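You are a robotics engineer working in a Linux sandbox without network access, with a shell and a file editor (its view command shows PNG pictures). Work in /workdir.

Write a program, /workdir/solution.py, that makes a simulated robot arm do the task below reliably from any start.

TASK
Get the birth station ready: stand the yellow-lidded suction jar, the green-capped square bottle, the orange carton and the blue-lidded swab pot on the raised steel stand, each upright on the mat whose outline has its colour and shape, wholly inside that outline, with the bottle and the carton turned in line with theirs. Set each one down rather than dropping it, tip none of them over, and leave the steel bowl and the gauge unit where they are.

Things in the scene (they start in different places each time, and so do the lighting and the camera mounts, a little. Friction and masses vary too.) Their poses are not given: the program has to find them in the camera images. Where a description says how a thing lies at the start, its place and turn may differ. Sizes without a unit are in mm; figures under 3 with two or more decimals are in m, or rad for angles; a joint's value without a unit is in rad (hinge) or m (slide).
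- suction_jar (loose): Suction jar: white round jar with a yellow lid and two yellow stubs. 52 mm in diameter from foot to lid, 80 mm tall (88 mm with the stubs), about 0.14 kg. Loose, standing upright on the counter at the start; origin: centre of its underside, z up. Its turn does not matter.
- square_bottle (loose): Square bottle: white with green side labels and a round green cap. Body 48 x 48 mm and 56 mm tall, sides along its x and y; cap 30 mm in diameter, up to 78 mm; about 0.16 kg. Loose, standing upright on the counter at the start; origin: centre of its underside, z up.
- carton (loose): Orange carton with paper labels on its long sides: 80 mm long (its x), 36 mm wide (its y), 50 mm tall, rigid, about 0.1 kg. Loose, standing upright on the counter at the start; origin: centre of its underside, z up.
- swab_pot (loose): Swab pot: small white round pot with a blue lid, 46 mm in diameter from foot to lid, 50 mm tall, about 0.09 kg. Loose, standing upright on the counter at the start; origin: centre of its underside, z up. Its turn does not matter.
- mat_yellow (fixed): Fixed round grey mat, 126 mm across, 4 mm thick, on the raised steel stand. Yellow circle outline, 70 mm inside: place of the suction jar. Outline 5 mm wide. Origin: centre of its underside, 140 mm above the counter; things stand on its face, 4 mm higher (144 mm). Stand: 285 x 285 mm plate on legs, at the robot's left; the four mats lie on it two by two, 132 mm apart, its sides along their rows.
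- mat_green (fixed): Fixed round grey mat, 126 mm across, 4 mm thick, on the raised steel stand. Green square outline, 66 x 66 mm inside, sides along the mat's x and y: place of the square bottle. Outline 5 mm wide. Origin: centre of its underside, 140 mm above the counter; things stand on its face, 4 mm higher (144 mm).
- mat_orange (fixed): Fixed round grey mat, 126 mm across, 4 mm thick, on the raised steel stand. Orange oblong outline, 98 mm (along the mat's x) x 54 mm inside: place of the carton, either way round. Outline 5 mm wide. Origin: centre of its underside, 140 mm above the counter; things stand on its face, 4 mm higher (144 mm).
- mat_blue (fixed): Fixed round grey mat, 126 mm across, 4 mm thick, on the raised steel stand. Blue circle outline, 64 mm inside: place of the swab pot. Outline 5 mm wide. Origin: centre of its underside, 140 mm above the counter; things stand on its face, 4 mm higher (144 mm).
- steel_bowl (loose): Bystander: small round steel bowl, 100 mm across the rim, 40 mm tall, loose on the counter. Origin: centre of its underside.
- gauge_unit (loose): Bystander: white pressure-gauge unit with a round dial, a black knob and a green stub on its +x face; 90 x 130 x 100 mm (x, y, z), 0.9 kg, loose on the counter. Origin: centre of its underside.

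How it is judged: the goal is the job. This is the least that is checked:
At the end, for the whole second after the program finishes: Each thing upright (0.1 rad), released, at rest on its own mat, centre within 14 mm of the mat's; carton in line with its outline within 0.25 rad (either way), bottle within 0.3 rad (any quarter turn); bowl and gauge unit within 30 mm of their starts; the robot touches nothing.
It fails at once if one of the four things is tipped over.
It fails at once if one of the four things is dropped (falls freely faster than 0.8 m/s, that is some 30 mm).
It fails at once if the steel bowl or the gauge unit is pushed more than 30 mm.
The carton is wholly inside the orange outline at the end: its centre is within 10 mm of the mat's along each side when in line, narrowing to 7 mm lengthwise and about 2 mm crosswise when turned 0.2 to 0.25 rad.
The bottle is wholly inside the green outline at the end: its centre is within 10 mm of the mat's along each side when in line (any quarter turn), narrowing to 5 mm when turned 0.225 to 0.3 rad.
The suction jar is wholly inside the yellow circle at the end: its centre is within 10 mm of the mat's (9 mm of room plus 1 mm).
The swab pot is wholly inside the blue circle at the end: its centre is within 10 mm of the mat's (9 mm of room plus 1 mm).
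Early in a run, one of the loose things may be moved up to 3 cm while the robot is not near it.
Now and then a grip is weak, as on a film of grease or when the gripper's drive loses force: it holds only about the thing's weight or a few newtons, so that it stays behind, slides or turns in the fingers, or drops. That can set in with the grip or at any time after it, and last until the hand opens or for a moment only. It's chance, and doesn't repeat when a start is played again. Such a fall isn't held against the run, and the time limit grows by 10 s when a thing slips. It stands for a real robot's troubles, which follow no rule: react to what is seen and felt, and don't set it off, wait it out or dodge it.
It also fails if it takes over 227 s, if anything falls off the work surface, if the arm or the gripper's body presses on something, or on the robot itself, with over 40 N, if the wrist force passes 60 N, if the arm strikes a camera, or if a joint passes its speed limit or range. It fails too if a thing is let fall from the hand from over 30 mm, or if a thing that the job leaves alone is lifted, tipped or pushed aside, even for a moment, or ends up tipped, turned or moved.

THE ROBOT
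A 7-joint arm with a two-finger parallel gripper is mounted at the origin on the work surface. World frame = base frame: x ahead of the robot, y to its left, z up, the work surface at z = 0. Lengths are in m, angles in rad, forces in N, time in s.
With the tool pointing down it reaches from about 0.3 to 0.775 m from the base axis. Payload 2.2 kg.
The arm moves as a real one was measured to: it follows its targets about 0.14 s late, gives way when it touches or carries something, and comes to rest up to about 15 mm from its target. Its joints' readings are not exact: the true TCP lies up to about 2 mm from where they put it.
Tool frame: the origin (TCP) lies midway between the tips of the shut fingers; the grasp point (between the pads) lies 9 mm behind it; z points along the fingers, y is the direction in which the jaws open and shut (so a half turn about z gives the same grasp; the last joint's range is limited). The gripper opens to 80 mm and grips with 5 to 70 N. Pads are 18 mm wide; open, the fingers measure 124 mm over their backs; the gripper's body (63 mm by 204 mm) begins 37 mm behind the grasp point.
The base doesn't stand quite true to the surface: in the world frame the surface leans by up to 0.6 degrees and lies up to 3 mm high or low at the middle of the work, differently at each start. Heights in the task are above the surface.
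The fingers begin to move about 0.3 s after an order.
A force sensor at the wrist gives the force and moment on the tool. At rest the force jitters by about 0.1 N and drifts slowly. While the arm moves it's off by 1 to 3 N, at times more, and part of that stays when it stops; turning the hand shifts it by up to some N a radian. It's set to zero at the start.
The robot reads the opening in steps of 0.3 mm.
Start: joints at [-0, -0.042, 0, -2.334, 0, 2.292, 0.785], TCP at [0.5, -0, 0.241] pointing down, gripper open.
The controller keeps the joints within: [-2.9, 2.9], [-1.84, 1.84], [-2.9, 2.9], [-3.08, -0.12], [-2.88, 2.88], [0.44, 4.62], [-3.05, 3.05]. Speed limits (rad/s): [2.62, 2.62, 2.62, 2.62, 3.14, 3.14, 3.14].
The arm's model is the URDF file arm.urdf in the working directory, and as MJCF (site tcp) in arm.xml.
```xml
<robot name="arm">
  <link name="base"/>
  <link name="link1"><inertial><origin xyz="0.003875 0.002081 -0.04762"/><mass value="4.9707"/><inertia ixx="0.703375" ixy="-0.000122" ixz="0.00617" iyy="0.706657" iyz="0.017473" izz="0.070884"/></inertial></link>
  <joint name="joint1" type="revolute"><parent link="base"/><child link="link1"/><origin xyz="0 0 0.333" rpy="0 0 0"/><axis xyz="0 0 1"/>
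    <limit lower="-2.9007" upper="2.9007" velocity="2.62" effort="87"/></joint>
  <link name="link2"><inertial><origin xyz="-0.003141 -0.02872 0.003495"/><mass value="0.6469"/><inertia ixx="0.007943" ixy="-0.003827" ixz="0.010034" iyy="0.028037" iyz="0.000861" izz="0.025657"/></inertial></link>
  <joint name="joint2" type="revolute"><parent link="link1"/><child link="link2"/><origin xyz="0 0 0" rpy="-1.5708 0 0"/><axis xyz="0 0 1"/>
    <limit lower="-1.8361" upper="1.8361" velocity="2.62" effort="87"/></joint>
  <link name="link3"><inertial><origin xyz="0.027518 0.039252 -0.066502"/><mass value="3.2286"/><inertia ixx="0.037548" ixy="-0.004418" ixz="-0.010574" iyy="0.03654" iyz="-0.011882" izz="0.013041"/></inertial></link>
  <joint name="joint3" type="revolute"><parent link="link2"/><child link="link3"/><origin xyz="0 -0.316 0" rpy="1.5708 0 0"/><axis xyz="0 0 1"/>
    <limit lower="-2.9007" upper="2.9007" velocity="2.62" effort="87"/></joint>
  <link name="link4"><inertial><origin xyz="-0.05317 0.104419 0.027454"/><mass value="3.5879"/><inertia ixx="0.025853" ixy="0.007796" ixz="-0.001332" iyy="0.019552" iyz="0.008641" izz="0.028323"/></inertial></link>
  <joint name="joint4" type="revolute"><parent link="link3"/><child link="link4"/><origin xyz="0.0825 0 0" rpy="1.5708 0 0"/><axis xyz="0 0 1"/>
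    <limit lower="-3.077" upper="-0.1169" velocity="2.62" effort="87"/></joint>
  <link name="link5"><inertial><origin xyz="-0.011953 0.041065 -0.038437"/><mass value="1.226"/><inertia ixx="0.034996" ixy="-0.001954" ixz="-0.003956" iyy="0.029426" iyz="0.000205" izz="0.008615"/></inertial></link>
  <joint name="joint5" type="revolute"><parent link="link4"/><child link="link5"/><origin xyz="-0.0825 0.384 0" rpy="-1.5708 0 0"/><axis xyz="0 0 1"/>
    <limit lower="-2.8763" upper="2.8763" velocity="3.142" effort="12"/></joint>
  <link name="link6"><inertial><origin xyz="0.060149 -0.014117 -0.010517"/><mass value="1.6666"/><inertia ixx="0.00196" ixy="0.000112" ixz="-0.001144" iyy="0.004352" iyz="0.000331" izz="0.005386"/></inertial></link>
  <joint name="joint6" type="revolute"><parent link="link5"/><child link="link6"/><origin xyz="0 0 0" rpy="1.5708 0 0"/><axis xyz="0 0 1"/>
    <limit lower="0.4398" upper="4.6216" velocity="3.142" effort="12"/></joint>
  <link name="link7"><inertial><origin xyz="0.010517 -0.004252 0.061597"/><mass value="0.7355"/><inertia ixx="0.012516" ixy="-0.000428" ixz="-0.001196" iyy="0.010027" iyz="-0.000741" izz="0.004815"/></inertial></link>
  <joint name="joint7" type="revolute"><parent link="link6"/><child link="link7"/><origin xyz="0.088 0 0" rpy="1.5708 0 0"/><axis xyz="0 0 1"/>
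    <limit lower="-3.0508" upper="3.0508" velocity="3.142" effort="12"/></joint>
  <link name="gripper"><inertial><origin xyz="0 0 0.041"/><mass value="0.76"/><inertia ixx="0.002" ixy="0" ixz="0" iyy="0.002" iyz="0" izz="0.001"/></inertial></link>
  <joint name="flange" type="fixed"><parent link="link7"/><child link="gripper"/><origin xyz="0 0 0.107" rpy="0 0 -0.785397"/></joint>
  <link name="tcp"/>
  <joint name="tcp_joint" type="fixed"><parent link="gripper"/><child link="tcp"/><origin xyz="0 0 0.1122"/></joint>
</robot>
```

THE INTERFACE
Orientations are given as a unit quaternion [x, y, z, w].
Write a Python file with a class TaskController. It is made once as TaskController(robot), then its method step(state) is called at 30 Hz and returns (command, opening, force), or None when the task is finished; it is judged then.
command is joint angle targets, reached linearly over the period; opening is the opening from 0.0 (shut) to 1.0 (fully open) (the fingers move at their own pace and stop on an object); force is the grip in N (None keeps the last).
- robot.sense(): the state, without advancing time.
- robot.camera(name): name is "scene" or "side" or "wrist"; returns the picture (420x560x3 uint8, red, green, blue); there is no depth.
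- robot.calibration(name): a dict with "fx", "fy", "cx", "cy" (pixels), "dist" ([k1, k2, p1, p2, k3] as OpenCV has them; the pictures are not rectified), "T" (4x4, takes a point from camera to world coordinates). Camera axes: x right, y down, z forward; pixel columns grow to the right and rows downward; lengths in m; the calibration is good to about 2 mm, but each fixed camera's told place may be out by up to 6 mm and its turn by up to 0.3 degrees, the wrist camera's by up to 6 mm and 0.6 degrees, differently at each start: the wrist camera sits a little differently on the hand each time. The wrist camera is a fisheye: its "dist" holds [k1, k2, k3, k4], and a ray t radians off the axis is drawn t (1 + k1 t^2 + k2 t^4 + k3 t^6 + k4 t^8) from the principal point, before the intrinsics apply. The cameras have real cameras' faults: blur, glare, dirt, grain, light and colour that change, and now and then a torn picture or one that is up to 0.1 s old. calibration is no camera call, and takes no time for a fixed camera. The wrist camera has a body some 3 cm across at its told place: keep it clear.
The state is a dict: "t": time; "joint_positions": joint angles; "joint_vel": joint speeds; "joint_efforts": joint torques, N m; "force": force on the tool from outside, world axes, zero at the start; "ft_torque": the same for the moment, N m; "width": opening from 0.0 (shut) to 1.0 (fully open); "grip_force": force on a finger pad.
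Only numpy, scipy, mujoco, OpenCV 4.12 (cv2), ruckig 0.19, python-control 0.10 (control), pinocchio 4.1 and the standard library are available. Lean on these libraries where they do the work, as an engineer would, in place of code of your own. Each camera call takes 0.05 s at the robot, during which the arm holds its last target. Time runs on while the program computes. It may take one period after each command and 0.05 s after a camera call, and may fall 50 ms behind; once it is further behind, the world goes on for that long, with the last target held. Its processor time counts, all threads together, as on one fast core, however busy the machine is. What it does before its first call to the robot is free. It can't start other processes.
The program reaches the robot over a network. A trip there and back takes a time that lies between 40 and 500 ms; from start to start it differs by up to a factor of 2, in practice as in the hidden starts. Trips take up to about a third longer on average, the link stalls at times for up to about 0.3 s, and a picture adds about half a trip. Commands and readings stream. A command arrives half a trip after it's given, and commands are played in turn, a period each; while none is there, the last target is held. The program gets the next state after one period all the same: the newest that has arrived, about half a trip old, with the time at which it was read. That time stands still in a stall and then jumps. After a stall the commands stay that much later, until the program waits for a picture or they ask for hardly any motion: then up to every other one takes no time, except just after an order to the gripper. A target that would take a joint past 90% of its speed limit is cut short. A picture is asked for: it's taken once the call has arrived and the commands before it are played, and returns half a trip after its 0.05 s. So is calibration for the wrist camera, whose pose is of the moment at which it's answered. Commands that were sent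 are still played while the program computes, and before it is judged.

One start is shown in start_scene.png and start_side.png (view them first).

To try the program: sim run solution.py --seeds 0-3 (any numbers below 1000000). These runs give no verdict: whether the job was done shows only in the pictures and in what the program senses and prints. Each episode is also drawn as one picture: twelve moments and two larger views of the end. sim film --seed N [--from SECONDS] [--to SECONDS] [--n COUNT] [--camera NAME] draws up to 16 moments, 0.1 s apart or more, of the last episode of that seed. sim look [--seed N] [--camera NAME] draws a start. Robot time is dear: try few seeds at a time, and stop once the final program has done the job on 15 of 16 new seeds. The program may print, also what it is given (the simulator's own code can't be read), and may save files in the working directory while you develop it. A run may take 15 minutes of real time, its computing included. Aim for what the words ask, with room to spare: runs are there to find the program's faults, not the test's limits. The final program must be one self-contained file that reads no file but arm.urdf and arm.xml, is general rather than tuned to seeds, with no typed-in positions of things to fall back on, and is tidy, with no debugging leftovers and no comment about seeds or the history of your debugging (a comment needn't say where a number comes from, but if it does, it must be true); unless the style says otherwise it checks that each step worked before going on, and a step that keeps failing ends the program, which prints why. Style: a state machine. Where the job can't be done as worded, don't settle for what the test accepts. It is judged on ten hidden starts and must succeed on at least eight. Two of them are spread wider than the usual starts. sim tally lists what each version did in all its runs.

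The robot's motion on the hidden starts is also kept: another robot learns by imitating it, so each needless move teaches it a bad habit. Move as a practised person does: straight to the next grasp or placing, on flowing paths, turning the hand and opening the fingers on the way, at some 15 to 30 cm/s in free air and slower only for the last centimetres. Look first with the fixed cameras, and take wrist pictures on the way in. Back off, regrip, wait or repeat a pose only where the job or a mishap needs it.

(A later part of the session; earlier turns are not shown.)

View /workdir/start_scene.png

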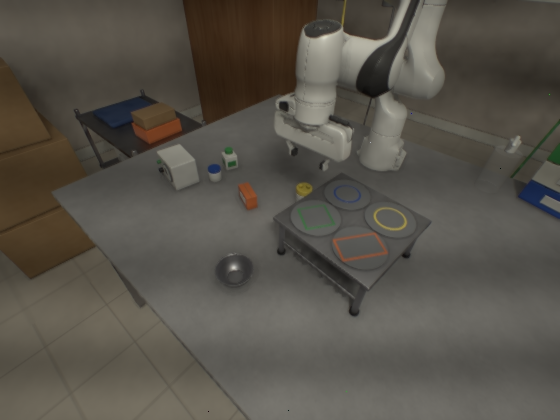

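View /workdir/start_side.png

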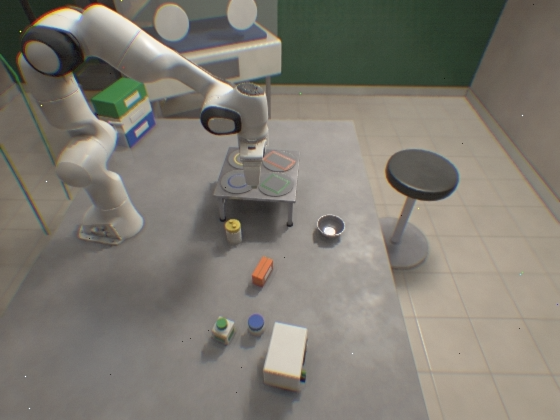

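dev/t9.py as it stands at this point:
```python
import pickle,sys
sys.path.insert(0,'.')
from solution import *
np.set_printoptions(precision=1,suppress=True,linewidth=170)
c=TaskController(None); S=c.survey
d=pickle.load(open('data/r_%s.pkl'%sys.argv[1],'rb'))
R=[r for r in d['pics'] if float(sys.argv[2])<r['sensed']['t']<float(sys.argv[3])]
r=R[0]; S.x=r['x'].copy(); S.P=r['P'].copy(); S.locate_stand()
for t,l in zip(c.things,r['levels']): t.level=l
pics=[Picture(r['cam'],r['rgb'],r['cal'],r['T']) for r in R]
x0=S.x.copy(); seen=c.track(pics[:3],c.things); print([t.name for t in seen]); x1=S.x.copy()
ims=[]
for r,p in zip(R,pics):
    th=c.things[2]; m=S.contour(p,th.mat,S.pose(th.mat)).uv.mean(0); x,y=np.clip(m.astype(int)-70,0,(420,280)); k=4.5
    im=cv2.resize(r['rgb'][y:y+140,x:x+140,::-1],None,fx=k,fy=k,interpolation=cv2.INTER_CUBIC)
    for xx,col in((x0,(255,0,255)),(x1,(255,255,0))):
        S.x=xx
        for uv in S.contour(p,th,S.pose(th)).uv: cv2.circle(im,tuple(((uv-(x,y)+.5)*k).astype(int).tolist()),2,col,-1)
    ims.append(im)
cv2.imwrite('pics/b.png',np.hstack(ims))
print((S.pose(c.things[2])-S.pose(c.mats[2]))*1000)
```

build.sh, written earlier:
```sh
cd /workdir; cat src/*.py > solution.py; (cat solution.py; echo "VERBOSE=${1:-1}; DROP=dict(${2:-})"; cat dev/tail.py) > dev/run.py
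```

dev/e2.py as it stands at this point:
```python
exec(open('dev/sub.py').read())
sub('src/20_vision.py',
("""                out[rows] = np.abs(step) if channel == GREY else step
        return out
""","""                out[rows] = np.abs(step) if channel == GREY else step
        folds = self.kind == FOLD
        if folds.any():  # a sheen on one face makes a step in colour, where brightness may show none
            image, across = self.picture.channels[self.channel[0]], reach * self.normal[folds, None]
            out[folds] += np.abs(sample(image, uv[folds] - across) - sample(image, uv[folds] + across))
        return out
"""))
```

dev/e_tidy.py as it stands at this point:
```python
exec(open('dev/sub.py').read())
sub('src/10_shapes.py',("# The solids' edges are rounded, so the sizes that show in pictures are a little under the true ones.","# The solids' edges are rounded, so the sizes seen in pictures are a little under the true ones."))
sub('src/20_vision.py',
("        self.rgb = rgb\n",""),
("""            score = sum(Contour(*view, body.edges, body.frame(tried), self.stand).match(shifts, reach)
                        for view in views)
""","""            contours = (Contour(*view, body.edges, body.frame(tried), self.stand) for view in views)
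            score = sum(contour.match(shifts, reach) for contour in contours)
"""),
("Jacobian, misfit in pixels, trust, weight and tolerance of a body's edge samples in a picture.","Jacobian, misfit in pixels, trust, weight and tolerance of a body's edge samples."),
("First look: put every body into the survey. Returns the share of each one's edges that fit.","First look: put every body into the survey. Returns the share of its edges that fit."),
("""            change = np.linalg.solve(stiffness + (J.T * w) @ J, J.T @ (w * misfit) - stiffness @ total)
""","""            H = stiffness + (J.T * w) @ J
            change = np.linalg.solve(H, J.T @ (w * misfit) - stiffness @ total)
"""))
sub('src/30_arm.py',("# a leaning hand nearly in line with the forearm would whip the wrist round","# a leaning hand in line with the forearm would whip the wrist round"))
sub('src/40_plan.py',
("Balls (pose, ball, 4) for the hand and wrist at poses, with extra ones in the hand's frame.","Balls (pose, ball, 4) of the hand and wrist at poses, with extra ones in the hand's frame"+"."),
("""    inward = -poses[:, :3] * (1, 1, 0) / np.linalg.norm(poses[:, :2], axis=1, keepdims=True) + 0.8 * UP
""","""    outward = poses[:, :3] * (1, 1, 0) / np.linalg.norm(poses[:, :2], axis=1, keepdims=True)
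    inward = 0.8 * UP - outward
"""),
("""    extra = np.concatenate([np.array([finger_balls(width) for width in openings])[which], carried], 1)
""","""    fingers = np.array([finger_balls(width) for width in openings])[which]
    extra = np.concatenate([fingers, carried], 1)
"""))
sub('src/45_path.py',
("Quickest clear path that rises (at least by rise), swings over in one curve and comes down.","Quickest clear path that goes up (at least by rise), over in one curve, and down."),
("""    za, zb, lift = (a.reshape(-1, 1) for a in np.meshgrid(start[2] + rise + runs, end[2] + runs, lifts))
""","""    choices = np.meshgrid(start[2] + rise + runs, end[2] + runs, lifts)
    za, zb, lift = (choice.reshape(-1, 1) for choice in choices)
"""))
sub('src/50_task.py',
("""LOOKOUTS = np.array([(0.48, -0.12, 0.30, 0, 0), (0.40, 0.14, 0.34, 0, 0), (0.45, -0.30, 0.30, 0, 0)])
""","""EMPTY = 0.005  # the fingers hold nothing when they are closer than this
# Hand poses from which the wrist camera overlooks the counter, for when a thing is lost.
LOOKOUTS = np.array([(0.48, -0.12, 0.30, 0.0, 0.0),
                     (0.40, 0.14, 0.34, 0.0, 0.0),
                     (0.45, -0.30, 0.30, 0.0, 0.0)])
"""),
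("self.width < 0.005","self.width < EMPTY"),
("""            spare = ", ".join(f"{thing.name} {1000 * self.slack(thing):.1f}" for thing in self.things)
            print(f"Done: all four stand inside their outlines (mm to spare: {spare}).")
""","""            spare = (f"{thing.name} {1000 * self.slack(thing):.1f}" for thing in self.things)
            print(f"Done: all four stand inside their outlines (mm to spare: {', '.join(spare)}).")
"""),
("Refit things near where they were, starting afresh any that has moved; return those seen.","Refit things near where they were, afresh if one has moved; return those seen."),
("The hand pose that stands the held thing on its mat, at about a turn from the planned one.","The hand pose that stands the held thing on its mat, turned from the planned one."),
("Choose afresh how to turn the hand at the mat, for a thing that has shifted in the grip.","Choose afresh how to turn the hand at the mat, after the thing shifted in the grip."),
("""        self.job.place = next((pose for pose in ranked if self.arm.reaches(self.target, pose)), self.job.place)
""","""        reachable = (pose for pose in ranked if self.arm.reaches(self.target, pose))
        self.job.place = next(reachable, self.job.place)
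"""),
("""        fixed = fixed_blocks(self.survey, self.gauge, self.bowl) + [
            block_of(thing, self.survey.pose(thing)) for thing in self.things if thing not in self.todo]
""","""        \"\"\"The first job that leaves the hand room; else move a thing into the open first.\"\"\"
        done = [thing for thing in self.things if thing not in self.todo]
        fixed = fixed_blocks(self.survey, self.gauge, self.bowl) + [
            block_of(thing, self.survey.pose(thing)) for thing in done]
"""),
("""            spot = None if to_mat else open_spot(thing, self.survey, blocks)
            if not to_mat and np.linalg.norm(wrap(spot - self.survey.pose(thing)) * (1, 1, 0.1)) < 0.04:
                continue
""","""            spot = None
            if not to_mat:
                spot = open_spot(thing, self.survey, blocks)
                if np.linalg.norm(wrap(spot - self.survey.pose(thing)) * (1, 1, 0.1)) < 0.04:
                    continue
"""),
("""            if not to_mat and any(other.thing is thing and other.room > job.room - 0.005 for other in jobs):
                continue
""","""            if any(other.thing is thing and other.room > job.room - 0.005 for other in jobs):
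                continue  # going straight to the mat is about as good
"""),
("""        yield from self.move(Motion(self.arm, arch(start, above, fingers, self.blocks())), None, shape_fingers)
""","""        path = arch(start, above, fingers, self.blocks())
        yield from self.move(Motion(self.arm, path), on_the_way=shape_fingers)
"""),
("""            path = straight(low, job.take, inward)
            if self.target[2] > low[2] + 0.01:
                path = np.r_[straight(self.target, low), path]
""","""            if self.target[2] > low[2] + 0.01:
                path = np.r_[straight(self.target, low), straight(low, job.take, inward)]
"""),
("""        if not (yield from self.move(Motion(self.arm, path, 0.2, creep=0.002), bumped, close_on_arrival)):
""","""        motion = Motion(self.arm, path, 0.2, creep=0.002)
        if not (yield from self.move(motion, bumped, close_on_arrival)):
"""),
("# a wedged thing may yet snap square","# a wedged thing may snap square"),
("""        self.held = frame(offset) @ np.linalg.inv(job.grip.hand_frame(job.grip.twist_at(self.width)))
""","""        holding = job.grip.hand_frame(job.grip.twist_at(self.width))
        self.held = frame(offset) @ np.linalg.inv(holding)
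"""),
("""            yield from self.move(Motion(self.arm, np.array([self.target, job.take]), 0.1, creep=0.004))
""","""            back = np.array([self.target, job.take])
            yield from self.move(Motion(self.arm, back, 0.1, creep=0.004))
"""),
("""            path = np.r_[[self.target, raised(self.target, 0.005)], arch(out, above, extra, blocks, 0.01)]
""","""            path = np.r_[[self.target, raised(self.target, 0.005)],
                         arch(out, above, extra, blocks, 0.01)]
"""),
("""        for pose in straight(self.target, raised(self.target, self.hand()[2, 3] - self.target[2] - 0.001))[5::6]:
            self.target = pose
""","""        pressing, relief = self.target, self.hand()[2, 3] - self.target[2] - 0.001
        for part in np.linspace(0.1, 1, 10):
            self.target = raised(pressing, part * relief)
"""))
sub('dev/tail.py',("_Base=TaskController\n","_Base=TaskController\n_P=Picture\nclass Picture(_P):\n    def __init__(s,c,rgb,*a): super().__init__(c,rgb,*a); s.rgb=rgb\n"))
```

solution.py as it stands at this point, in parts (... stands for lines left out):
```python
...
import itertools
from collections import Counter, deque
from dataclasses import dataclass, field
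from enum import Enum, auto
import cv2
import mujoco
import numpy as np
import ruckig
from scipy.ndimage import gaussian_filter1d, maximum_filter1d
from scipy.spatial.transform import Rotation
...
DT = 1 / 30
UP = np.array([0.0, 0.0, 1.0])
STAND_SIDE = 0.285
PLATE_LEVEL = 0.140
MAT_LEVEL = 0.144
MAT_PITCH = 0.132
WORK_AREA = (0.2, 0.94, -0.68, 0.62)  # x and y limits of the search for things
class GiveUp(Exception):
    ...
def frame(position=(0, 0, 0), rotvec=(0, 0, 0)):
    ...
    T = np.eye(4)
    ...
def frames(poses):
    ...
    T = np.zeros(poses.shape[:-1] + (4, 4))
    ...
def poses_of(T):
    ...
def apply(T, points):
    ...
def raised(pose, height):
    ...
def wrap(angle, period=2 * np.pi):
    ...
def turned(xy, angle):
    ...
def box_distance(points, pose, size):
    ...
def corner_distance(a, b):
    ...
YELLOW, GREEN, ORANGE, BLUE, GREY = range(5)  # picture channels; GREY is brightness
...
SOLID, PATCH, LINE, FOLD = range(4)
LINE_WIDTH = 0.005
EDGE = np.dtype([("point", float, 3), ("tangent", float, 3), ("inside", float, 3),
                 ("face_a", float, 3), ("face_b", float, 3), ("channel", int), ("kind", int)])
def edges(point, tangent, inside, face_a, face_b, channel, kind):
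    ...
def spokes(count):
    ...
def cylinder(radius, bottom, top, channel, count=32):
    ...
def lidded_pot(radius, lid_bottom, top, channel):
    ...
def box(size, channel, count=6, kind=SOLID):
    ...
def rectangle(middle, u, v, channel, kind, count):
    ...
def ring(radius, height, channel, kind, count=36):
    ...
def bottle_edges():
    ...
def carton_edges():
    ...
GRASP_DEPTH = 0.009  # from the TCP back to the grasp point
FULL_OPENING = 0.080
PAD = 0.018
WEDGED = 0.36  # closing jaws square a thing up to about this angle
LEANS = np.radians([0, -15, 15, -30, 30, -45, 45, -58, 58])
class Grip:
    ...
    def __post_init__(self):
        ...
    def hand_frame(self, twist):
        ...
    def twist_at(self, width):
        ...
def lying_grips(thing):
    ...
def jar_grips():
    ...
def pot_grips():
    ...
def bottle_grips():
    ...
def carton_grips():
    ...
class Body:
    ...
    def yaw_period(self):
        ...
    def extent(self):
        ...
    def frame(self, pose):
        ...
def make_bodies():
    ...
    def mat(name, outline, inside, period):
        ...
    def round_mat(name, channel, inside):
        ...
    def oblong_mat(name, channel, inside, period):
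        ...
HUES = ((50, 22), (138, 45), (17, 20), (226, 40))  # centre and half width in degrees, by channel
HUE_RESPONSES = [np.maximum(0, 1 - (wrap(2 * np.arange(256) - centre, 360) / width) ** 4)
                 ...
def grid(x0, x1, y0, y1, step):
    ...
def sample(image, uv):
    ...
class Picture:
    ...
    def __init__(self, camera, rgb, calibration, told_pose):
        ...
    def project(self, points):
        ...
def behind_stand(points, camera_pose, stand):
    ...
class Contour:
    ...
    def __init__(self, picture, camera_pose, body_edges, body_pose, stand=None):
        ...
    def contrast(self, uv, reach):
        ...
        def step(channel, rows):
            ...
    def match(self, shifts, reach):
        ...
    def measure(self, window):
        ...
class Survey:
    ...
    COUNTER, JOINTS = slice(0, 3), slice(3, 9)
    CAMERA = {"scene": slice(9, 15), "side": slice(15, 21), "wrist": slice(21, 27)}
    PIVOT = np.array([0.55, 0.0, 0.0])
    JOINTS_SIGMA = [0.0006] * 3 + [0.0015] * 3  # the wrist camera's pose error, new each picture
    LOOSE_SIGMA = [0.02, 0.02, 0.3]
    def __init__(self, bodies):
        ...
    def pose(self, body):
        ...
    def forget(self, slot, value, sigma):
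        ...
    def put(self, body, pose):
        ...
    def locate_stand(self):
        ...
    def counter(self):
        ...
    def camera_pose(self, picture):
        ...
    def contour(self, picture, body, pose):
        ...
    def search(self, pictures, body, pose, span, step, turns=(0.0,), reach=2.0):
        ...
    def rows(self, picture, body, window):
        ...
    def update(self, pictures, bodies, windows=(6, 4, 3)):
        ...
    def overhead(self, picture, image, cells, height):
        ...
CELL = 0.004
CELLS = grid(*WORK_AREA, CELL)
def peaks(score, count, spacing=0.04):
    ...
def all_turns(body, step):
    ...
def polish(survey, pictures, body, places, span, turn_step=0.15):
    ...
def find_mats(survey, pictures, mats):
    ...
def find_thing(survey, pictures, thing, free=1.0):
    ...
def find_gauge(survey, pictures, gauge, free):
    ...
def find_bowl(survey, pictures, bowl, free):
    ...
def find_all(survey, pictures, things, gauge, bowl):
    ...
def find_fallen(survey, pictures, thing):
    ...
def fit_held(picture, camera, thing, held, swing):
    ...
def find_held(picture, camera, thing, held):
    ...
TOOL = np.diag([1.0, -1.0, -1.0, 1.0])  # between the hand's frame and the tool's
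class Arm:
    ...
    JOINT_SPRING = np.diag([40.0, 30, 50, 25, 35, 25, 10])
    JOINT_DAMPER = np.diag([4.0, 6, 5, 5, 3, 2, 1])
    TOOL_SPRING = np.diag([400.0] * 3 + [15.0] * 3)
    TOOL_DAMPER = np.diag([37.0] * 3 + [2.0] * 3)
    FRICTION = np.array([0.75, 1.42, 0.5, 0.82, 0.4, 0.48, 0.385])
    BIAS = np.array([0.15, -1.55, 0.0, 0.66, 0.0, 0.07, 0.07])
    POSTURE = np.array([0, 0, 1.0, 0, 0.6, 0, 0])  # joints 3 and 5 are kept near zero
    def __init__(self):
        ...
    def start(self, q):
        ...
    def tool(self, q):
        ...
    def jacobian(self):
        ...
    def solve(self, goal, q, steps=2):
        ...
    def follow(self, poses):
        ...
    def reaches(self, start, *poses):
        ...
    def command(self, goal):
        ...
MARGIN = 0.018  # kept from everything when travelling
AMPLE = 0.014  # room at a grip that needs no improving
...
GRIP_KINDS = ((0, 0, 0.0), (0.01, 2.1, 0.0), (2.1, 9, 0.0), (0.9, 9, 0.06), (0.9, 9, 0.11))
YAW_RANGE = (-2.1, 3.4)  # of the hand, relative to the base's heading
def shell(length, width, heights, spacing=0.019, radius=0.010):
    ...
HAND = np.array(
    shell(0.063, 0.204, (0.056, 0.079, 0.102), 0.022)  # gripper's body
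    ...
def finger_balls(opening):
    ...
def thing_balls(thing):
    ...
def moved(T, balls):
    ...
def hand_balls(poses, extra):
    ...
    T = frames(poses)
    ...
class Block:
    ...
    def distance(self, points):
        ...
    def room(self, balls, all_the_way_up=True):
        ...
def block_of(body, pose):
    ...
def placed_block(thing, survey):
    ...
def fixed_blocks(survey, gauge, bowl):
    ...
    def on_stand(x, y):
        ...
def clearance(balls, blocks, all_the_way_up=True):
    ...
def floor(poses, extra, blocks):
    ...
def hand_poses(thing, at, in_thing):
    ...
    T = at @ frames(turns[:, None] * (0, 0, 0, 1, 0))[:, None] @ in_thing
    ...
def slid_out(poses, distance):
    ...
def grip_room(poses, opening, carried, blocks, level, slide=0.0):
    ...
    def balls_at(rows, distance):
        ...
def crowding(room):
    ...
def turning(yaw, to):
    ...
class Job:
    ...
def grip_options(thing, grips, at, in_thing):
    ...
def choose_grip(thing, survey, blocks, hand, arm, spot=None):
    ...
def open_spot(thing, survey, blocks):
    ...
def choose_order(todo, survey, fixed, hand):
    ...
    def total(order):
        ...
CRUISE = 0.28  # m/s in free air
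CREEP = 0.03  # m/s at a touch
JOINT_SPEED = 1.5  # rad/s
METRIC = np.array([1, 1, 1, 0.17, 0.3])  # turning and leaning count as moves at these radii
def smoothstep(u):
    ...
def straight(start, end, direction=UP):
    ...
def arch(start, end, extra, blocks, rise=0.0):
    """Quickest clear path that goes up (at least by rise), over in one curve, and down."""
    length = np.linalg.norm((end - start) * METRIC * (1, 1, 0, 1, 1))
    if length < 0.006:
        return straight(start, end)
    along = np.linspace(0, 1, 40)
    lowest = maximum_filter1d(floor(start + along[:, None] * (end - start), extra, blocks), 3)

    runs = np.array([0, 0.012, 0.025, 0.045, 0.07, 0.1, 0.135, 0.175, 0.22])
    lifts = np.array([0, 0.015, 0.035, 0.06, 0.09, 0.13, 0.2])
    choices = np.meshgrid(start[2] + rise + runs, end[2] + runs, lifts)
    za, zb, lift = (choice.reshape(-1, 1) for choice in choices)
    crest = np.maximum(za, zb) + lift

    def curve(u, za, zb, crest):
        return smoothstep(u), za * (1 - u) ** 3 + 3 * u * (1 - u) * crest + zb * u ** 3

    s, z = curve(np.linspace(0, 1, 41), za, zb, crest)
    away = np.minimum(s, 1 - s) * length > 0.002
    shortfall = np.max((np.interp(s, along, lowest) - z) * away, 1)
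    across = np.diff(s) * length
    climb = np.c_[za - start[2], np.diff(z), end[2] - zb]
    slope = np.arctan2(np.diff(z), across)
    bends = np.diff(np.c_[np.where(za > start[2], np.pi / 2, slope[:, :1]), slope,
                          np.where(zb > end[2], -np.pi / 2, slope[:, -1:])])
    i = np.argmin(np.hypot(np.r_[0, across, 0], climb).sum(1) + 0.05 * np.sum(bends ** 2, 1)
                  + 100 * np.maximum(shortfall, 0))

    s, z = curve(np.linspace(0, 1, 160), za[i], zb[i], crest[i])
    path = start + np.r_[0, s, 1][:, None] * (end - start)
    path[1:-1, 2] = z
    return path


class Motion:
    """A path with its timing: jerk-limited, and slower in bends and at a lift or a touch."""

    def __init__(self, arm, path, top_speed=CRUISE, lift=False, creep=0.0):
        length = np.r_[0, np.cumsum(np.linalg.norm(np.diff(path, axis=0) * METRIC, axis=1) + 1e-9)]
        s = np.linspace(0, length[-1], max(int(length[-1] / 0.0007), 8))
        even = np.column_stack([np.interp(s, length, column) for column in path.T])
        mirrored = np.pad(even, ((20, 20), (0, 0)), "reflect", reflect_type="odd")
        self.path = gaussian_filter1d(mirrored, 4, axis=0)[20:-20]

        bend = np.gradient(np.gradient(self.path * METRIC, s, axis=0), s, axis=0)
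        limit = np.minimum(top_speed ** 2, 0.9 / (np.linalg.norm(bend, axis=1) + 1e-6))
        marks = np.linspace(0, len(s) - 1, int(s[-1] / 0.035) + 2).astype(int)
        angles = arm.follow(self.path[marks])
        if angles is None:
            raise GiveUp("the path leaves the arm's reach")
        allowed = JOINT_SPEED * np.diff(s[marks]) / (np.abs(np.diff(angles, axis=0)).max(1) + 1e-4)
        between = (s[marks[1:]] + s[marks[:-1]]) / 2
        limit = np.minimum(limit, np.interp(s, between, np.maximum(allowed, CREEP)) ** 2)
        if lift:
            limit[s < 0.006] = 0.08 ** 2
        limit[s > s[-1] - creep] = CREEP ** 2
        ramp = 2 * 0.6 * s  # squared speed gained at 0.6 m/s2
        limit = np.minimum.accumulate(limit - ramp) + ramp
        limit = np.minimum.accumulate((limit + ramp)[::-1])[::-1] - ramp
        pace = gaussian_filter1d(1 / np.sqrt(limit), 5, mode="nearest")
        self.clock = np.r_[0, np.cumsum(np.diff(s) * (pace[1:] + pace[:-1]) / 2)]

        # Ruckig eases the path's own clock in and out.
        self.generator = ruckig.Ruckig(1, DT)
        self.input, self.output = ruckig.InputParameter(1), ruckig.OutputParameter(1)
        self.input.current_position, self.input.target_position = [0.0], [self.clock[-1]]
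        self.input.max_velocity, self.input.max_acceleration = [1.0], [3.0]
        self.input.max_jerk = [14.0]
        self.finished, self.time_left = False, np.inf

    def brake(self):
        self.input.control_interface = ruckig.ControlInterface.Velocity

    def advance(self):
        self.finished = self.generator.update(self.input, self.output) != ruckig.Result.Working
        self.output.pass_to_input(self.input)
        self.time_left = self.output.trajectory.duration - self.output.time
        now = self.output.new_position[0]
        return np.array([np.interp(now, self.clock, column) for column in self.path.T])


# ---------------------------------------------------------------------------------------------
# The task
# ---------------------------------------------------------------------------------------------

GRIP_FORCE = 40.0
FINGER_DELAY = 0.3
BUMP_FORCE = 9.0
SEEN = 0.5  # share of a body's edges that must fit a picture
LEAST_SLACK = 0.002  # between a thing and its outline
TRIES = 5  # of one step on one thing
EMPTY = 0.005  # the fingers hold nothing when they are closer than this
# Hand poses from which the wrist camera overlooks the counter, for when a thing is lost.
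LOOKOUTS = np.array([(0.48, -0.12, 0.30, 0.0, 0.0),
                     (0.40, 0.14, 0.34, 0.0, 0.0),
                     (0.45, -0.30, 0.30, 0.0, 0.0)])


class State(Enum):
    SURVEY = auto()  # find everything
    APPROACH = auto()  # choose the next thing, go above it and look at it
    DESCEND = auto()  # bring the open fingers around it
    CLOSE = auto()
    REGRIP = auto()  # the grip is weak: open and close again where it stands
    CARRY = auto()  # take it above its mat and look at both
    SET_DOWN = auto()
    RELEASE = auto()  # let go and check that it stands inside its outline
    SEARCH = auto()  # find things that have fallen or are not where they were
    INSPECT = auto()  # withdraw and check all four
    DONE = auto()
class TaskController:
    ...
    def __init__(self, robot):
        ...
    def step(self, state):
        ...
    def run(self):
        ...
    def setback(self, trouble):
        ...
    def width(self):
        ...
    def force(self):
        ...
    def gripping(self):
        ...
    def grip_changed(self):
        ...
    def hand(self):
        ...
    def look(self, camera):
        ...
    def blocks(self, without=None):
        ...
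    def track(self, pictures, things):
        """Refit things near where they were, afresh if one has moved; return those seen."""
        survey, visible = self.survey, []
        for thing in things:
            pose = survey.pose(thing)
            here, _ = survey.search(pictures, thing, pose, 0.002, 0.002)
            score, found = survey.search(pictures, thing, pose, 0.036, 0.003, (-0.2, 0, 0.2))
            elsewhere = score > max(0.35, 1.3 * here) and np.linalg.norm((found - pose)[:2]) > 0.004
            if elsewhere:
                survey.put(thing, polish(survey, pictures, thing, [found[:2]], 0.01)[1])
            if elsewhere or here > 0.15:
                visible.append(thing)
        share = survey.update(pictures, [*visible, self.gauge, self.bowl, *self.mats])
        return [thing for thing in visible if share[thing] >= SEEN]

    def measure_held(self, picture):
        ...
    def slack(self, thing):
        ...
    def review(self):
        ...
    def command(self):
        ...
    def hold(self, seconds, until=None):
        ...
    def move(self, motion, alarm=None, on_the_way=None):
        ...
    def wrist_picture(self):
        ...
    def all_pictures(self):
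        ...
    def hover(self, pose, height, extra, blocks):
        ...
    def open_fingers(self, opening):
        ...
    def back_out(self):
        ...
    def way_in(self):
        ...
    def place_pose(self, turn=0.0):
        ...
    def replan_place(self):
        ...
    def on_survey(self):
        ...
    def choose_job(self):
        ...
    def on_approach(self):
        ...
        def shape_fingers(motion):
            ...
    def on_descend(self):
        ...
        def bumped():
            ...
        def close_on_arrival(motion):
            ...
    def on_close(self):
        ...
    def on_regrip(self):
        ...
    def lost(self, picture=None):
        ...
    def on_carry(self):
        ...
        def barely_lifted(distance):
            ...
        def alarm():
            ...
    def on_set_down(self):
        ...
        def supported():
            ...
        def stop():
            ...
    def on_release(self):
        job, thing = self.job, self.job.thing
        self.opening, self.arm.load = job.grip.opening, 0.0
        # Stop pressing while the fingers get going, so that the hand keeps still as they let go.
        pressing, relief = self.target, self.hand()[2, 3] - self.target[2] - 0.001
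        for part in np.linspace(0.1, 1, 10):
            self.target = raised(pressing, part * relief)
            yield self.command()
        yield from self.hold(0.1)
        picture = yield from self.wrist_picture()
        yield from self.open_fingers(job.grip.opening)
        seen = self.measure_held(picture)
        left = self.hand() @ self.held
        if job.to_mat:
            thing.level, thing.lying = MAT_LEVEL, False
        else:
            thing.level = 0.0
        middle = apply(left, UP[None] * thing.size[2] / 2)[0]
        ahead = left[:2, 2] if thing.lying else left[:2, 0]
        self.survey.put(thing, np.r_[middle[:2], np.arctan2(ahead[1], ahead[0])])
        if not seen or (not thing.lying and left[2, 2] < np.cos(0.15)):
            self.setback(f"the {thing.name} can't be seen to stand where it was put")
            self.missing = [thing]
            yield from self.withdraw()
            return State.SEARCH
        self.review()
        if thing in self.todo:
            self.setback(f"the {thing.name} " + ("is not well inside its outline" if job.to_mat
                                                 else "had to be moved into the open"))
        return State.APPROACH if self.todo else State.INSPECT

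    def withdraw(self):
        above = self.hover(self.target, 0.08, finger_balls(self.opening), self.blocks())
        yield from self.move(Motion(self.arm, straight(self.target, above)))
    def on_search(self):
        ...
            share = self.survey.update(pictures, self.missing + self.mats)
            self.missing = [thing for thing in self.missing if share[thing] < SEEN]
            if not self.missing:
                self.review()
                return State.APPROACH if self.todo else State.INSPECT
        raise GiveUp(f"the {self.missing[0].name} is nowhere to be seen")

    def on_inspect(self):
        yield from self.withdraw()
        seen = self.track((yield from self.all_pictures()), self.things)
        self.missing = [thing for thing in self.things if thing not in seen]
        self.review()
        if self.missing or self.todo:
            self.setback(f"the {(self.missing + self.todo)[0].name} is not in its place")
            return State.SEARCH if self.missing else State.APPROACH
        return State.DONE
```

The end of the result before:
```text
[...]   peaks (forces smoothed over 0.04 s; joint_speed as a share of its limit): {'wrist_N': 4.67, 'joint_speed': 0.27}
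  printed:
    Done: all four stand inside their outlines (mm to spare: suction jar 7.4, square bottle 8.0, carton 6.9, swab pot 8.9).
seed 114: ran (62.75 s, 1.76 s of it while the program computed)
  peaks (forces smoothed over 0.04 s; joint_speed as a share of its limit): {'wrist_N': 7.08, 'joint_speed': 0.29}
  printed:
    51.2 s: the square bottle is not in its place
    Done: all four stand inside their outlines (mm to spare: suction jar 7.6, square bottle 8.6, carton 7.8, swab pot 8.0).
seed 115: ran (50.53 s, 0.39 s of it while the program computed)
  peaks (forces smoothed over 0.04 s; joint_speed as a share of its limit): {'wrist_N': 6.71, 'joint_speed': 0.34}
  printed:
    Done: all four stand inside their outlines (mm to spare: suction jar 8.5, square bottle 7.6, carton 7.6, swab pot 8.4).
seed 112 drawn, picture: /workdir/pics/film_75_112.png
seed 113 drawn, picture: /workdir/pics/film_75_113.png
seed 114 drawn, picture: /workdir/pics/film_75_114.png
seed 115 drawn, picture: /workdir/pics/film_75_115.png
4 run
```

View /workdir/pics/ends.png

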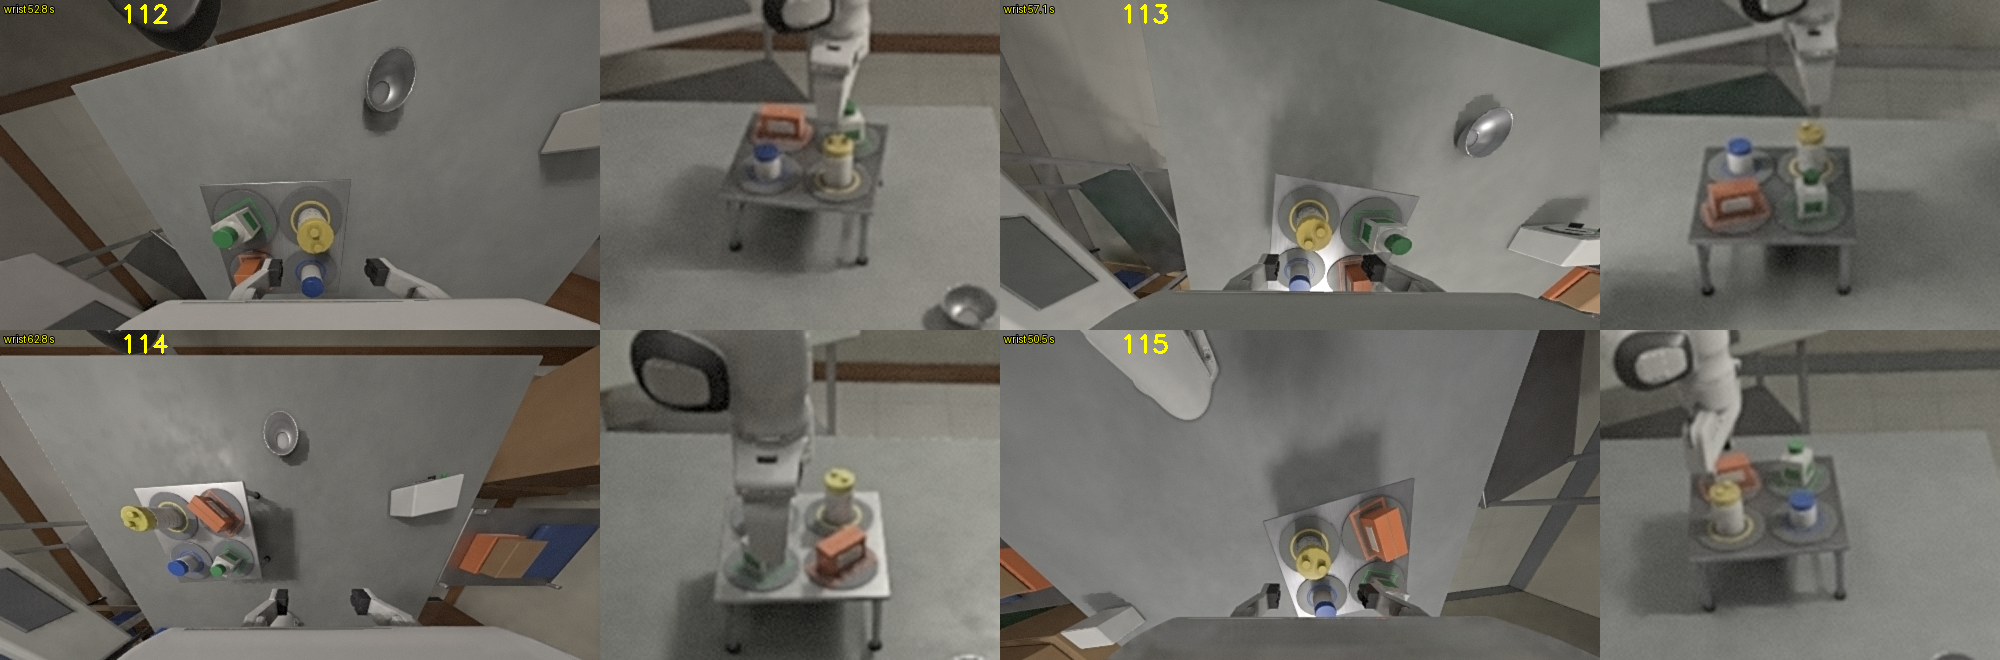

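```bash
cd /workdir && export OMP_NUM_THREADS=1 && sim run dev/run.py --seeds 114
```

```text
seed 114: ran (63.19 s, 1.96 s of it while the program computed)
  peaks (forces smoothed over 0.04 s; joint_speed as a share of its limit): {'wrist_N': 5.94, 'joint_speed': 0.32}
  printed:
    51.8 s: the square bottle is not in its place
     51.8 INSPECT >SEARCH   carton        room  23 err [-0.2 -0.7  0.2 -0.5 -1.3] w 61.9 gf 0 F [-0.3  1.2 -0.1] | [ 1.2 -0.9  0. ] | [ -0.3   1.3 -25.7] | [ 0.3  1.  -7.8] | [ 1.1 -0.1  0. ]
       cal [-1.  -2.9 -1.6] [-1.5 -2.1 -6.  -3.8  2.1 -2.4]
     58.3 SEARCH  >INSPECT  carton        room  23 err [-0.2  0.5  0.1  0.2  1.9] w 61.9 gf 0 F [-0.   0.2 -0.1] found []
     61.6 INSPECT >DONE     carton        room  23 err [-0.4  0.4 -0.3  0.6  1.3] w 61.9 gf 0 F [-0.1  0.  -0.2] | [ 1.1 -1.   0. ] | [-0.2 -0.1  8.9] | [ 0.3  1.  -6. ] | [ 1.  -0.2  0. ]
       cal [-1.1 -3.5 -1.7] [-1.6 -2.3 -5.9 -4.4  2.8 -1.9]
    Done: all four stand inside their outlines (mm to spare: suction jar 7.5, square bottle 8.5, carton 8.0, swab pot 8.0).
    data/r_12991.pkl
seed 114 drawn, picture: /workdir/pics/film_76_114.png
1 run
```

```bash
cd /workdir && export OMP_NUM_THREADS=1 && sed -i 's/c.things\[2\]/c.things[int(sys.argv[4])]/g; s/c.mats\[2\]/c.mats[int(sys.argv[4])]/' dev/t9.py && cat >> dev/t9.py <<'EOF'
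for t in c.things:
    out=[]
    for p in pics[:3]:
        J,m,tr,_,tol=S.rows(p,t,3); out.append('%d/%d %.2f'%(((abs(m)<tol)&(tr>.3)).sum(),len(m),S.search([p],t,S.pose(t),.002,.002)[0]))
    print(t.name,out)
EOF
python dev/t9.py 12991 50 52 1
```

View /workdir/pics/b.png

```text
['suction jar', 'carton', 'swab pot']
[   -0.3     1.3 -1596.5]
suction jar ['48/51 0.72', '47/52 0.71', '3/52 0.09']
square bottle ['13/33 0.15', '27/72 0.27', '33/71 0.42']
carton ['30/36 0.81', '27/36 0.74', '28/36 0.49']
swab pot ['49/51 0.80', '41/52 0.68', '44/52 0.68']
```

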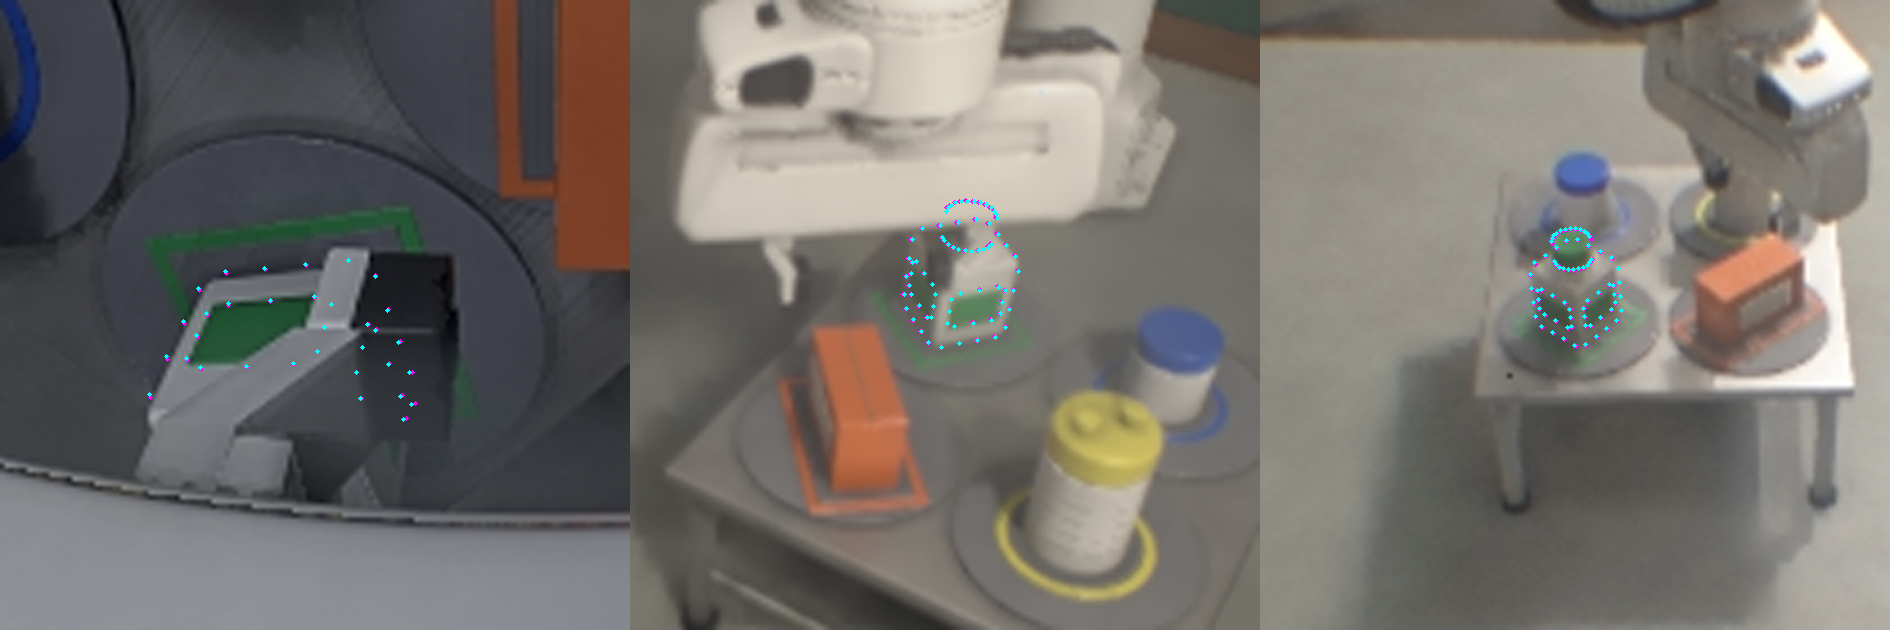

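```bash
cd /workdir && export OMP_NUM_THREADS=1 && cat > dev/t11.py <<'EOF'
import pickle,glob,sys
sys.path.insert(0,".")
from solution import *
np.set_printoptions(precision=2,suppress=True,linewidth=170)
A=[];H=[];first=[]
for f in sorted(glob.glob('data/p0_*'))+sorted(glob.glob('data/p2_*')):
    d=pickle.load(open(f,'rb'))
    pics=[Picture(c,d[c],d[c+'_cal'],d[c+'_cal']['T']) for c in('scene','side','wrist')]
    things,gauge,bowl=make_bodies(); mats=[t.mat for t in things]; S=Survey(things+mats+[gauge,bowl])
    sh=find_all(S,pics,things,gauge,bowl); first.append([sh[t] for t in things])
    for t in things: t.level=MAT_LEVEL; S.put(t,S.pose(t.mat))
    H.append([S.search(pics,t,S.pose(t),.002,.002)[0] for t in things])
    sh=S.update(pics,things+mats); A.append([sh[t] for t in things])
print('first',np.min(first,0))
print('share absent\n',np.percentile(A,[50,90,100],axis=0)); print('score absent\n',np.percentile(H,[50,90,100],axis=0))
EOF
python dev/t11.py
```

```text
first [0.9  0.62 0.92 0.88]
share absent
 [[0.21 0.12 0.25 0.13]
 [0.25 0.2  0.42 0.22]
 [0.35 0.36 0.71 0.32]]
score absent
 [[ 0.12  0.13 -0.25  0.16]
 [ 0.16  0.17 -0.13  0.2 ]
 [ 0.24  0.28 -0.06  0.31]]
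```

```bash
cd /workdir && export OMP_NUM_THREADS=1 && python - <<'EOF'
exec(open('dev/sub.py').read())
sub('src/50_task.py',
("        survey, visible = self.survey, []\n","        survey, scores = self.survey, {}\n"),
("""            if elsewhere or here > 0.15:
                visible.append(thing)
        share = survey.update(pictures, [*visible, self.gauge, self.bowl, *self.mats])
        return [thing for thing in visible if share[thing] >= SEEN]
""","""            if elsewhere or here > 0.15:
                scores[thing] = 0.0 if elsewhere else here
        share = survey.update(pictures, [*scores, self.gauge, self.bowl, *self.mats])
        # The hand may half hide a thing in every picture; the scores of the pictures add up.
        return [thing for thing, score in scores.items() if share[thing] >= SEEN or score > 0.5]
"""),
("""                                                 else "had to be moved into the open"))
        return State.APPROACH if self.todo else State.INSPECT
""","""                                                 else "had to be moved into the open"))
        if self.todo:
            return State.APPROACH
        yield from self.withdraw()
        return State.INSPECT
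"""),
("""    def on_inspect(self):
        yield from self.withdraw()
""","""    def on_inspect(self):
"""),
("# withdraw and check all four","# check all four"))
EOF
sh dev/build.sh 0; awk 'length>100' solution.py; python dev/t9.py 12991 50 52 1 | head -2; python dev/t9.py 20567 53 58 2 | head -2; sed -n '/def track/,/def measure_held/p' solution.py
```

```text
['suction jar', 'square bottle', 'carton', 'swab pot']
[   -0.3     1.3 -1596.5]
['suction jar', 'square bottle', 'carton', 'swab pot']
[   -0.8     0.2 -3145. ]
    def track(self, pictures, things):
        """Refit things near where they were, afresh if one has moved; return those seen."""
        survey, scores = self.survey, {}
        for thing in things:
            pose = survey.pose(thing)
            here, _ = survey.search(pictures, thing, pose, 0.002, 0.002)
            score, found = survey.search(pictures, thing, pose, 0.036, 0.003, (-0.2, 0, 0.2))
            elsewhere = score > max(0.35, 1.3 * here) and np.linalg.norm((found - pose)[:2]) > 0.004
            if elsewhere:
                survey.put(thing, polish(survey, pictures, thing, [found[:2]], 0.01)[1])
            if elsewhere or here > 0.15:
                scores[thing] = 0.0 if elsewhere else here
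        share = survey.update(pictures, [*scores, self.gauge, self.bowl, *self.mats])
        # The hand may half hide a thing in every picture; the scores of the pictures add up.
        return [thing for thing, score in scores.items() if share[thing] >= SEEN or score > 0.5]

    def measure_held(self, picture):
```

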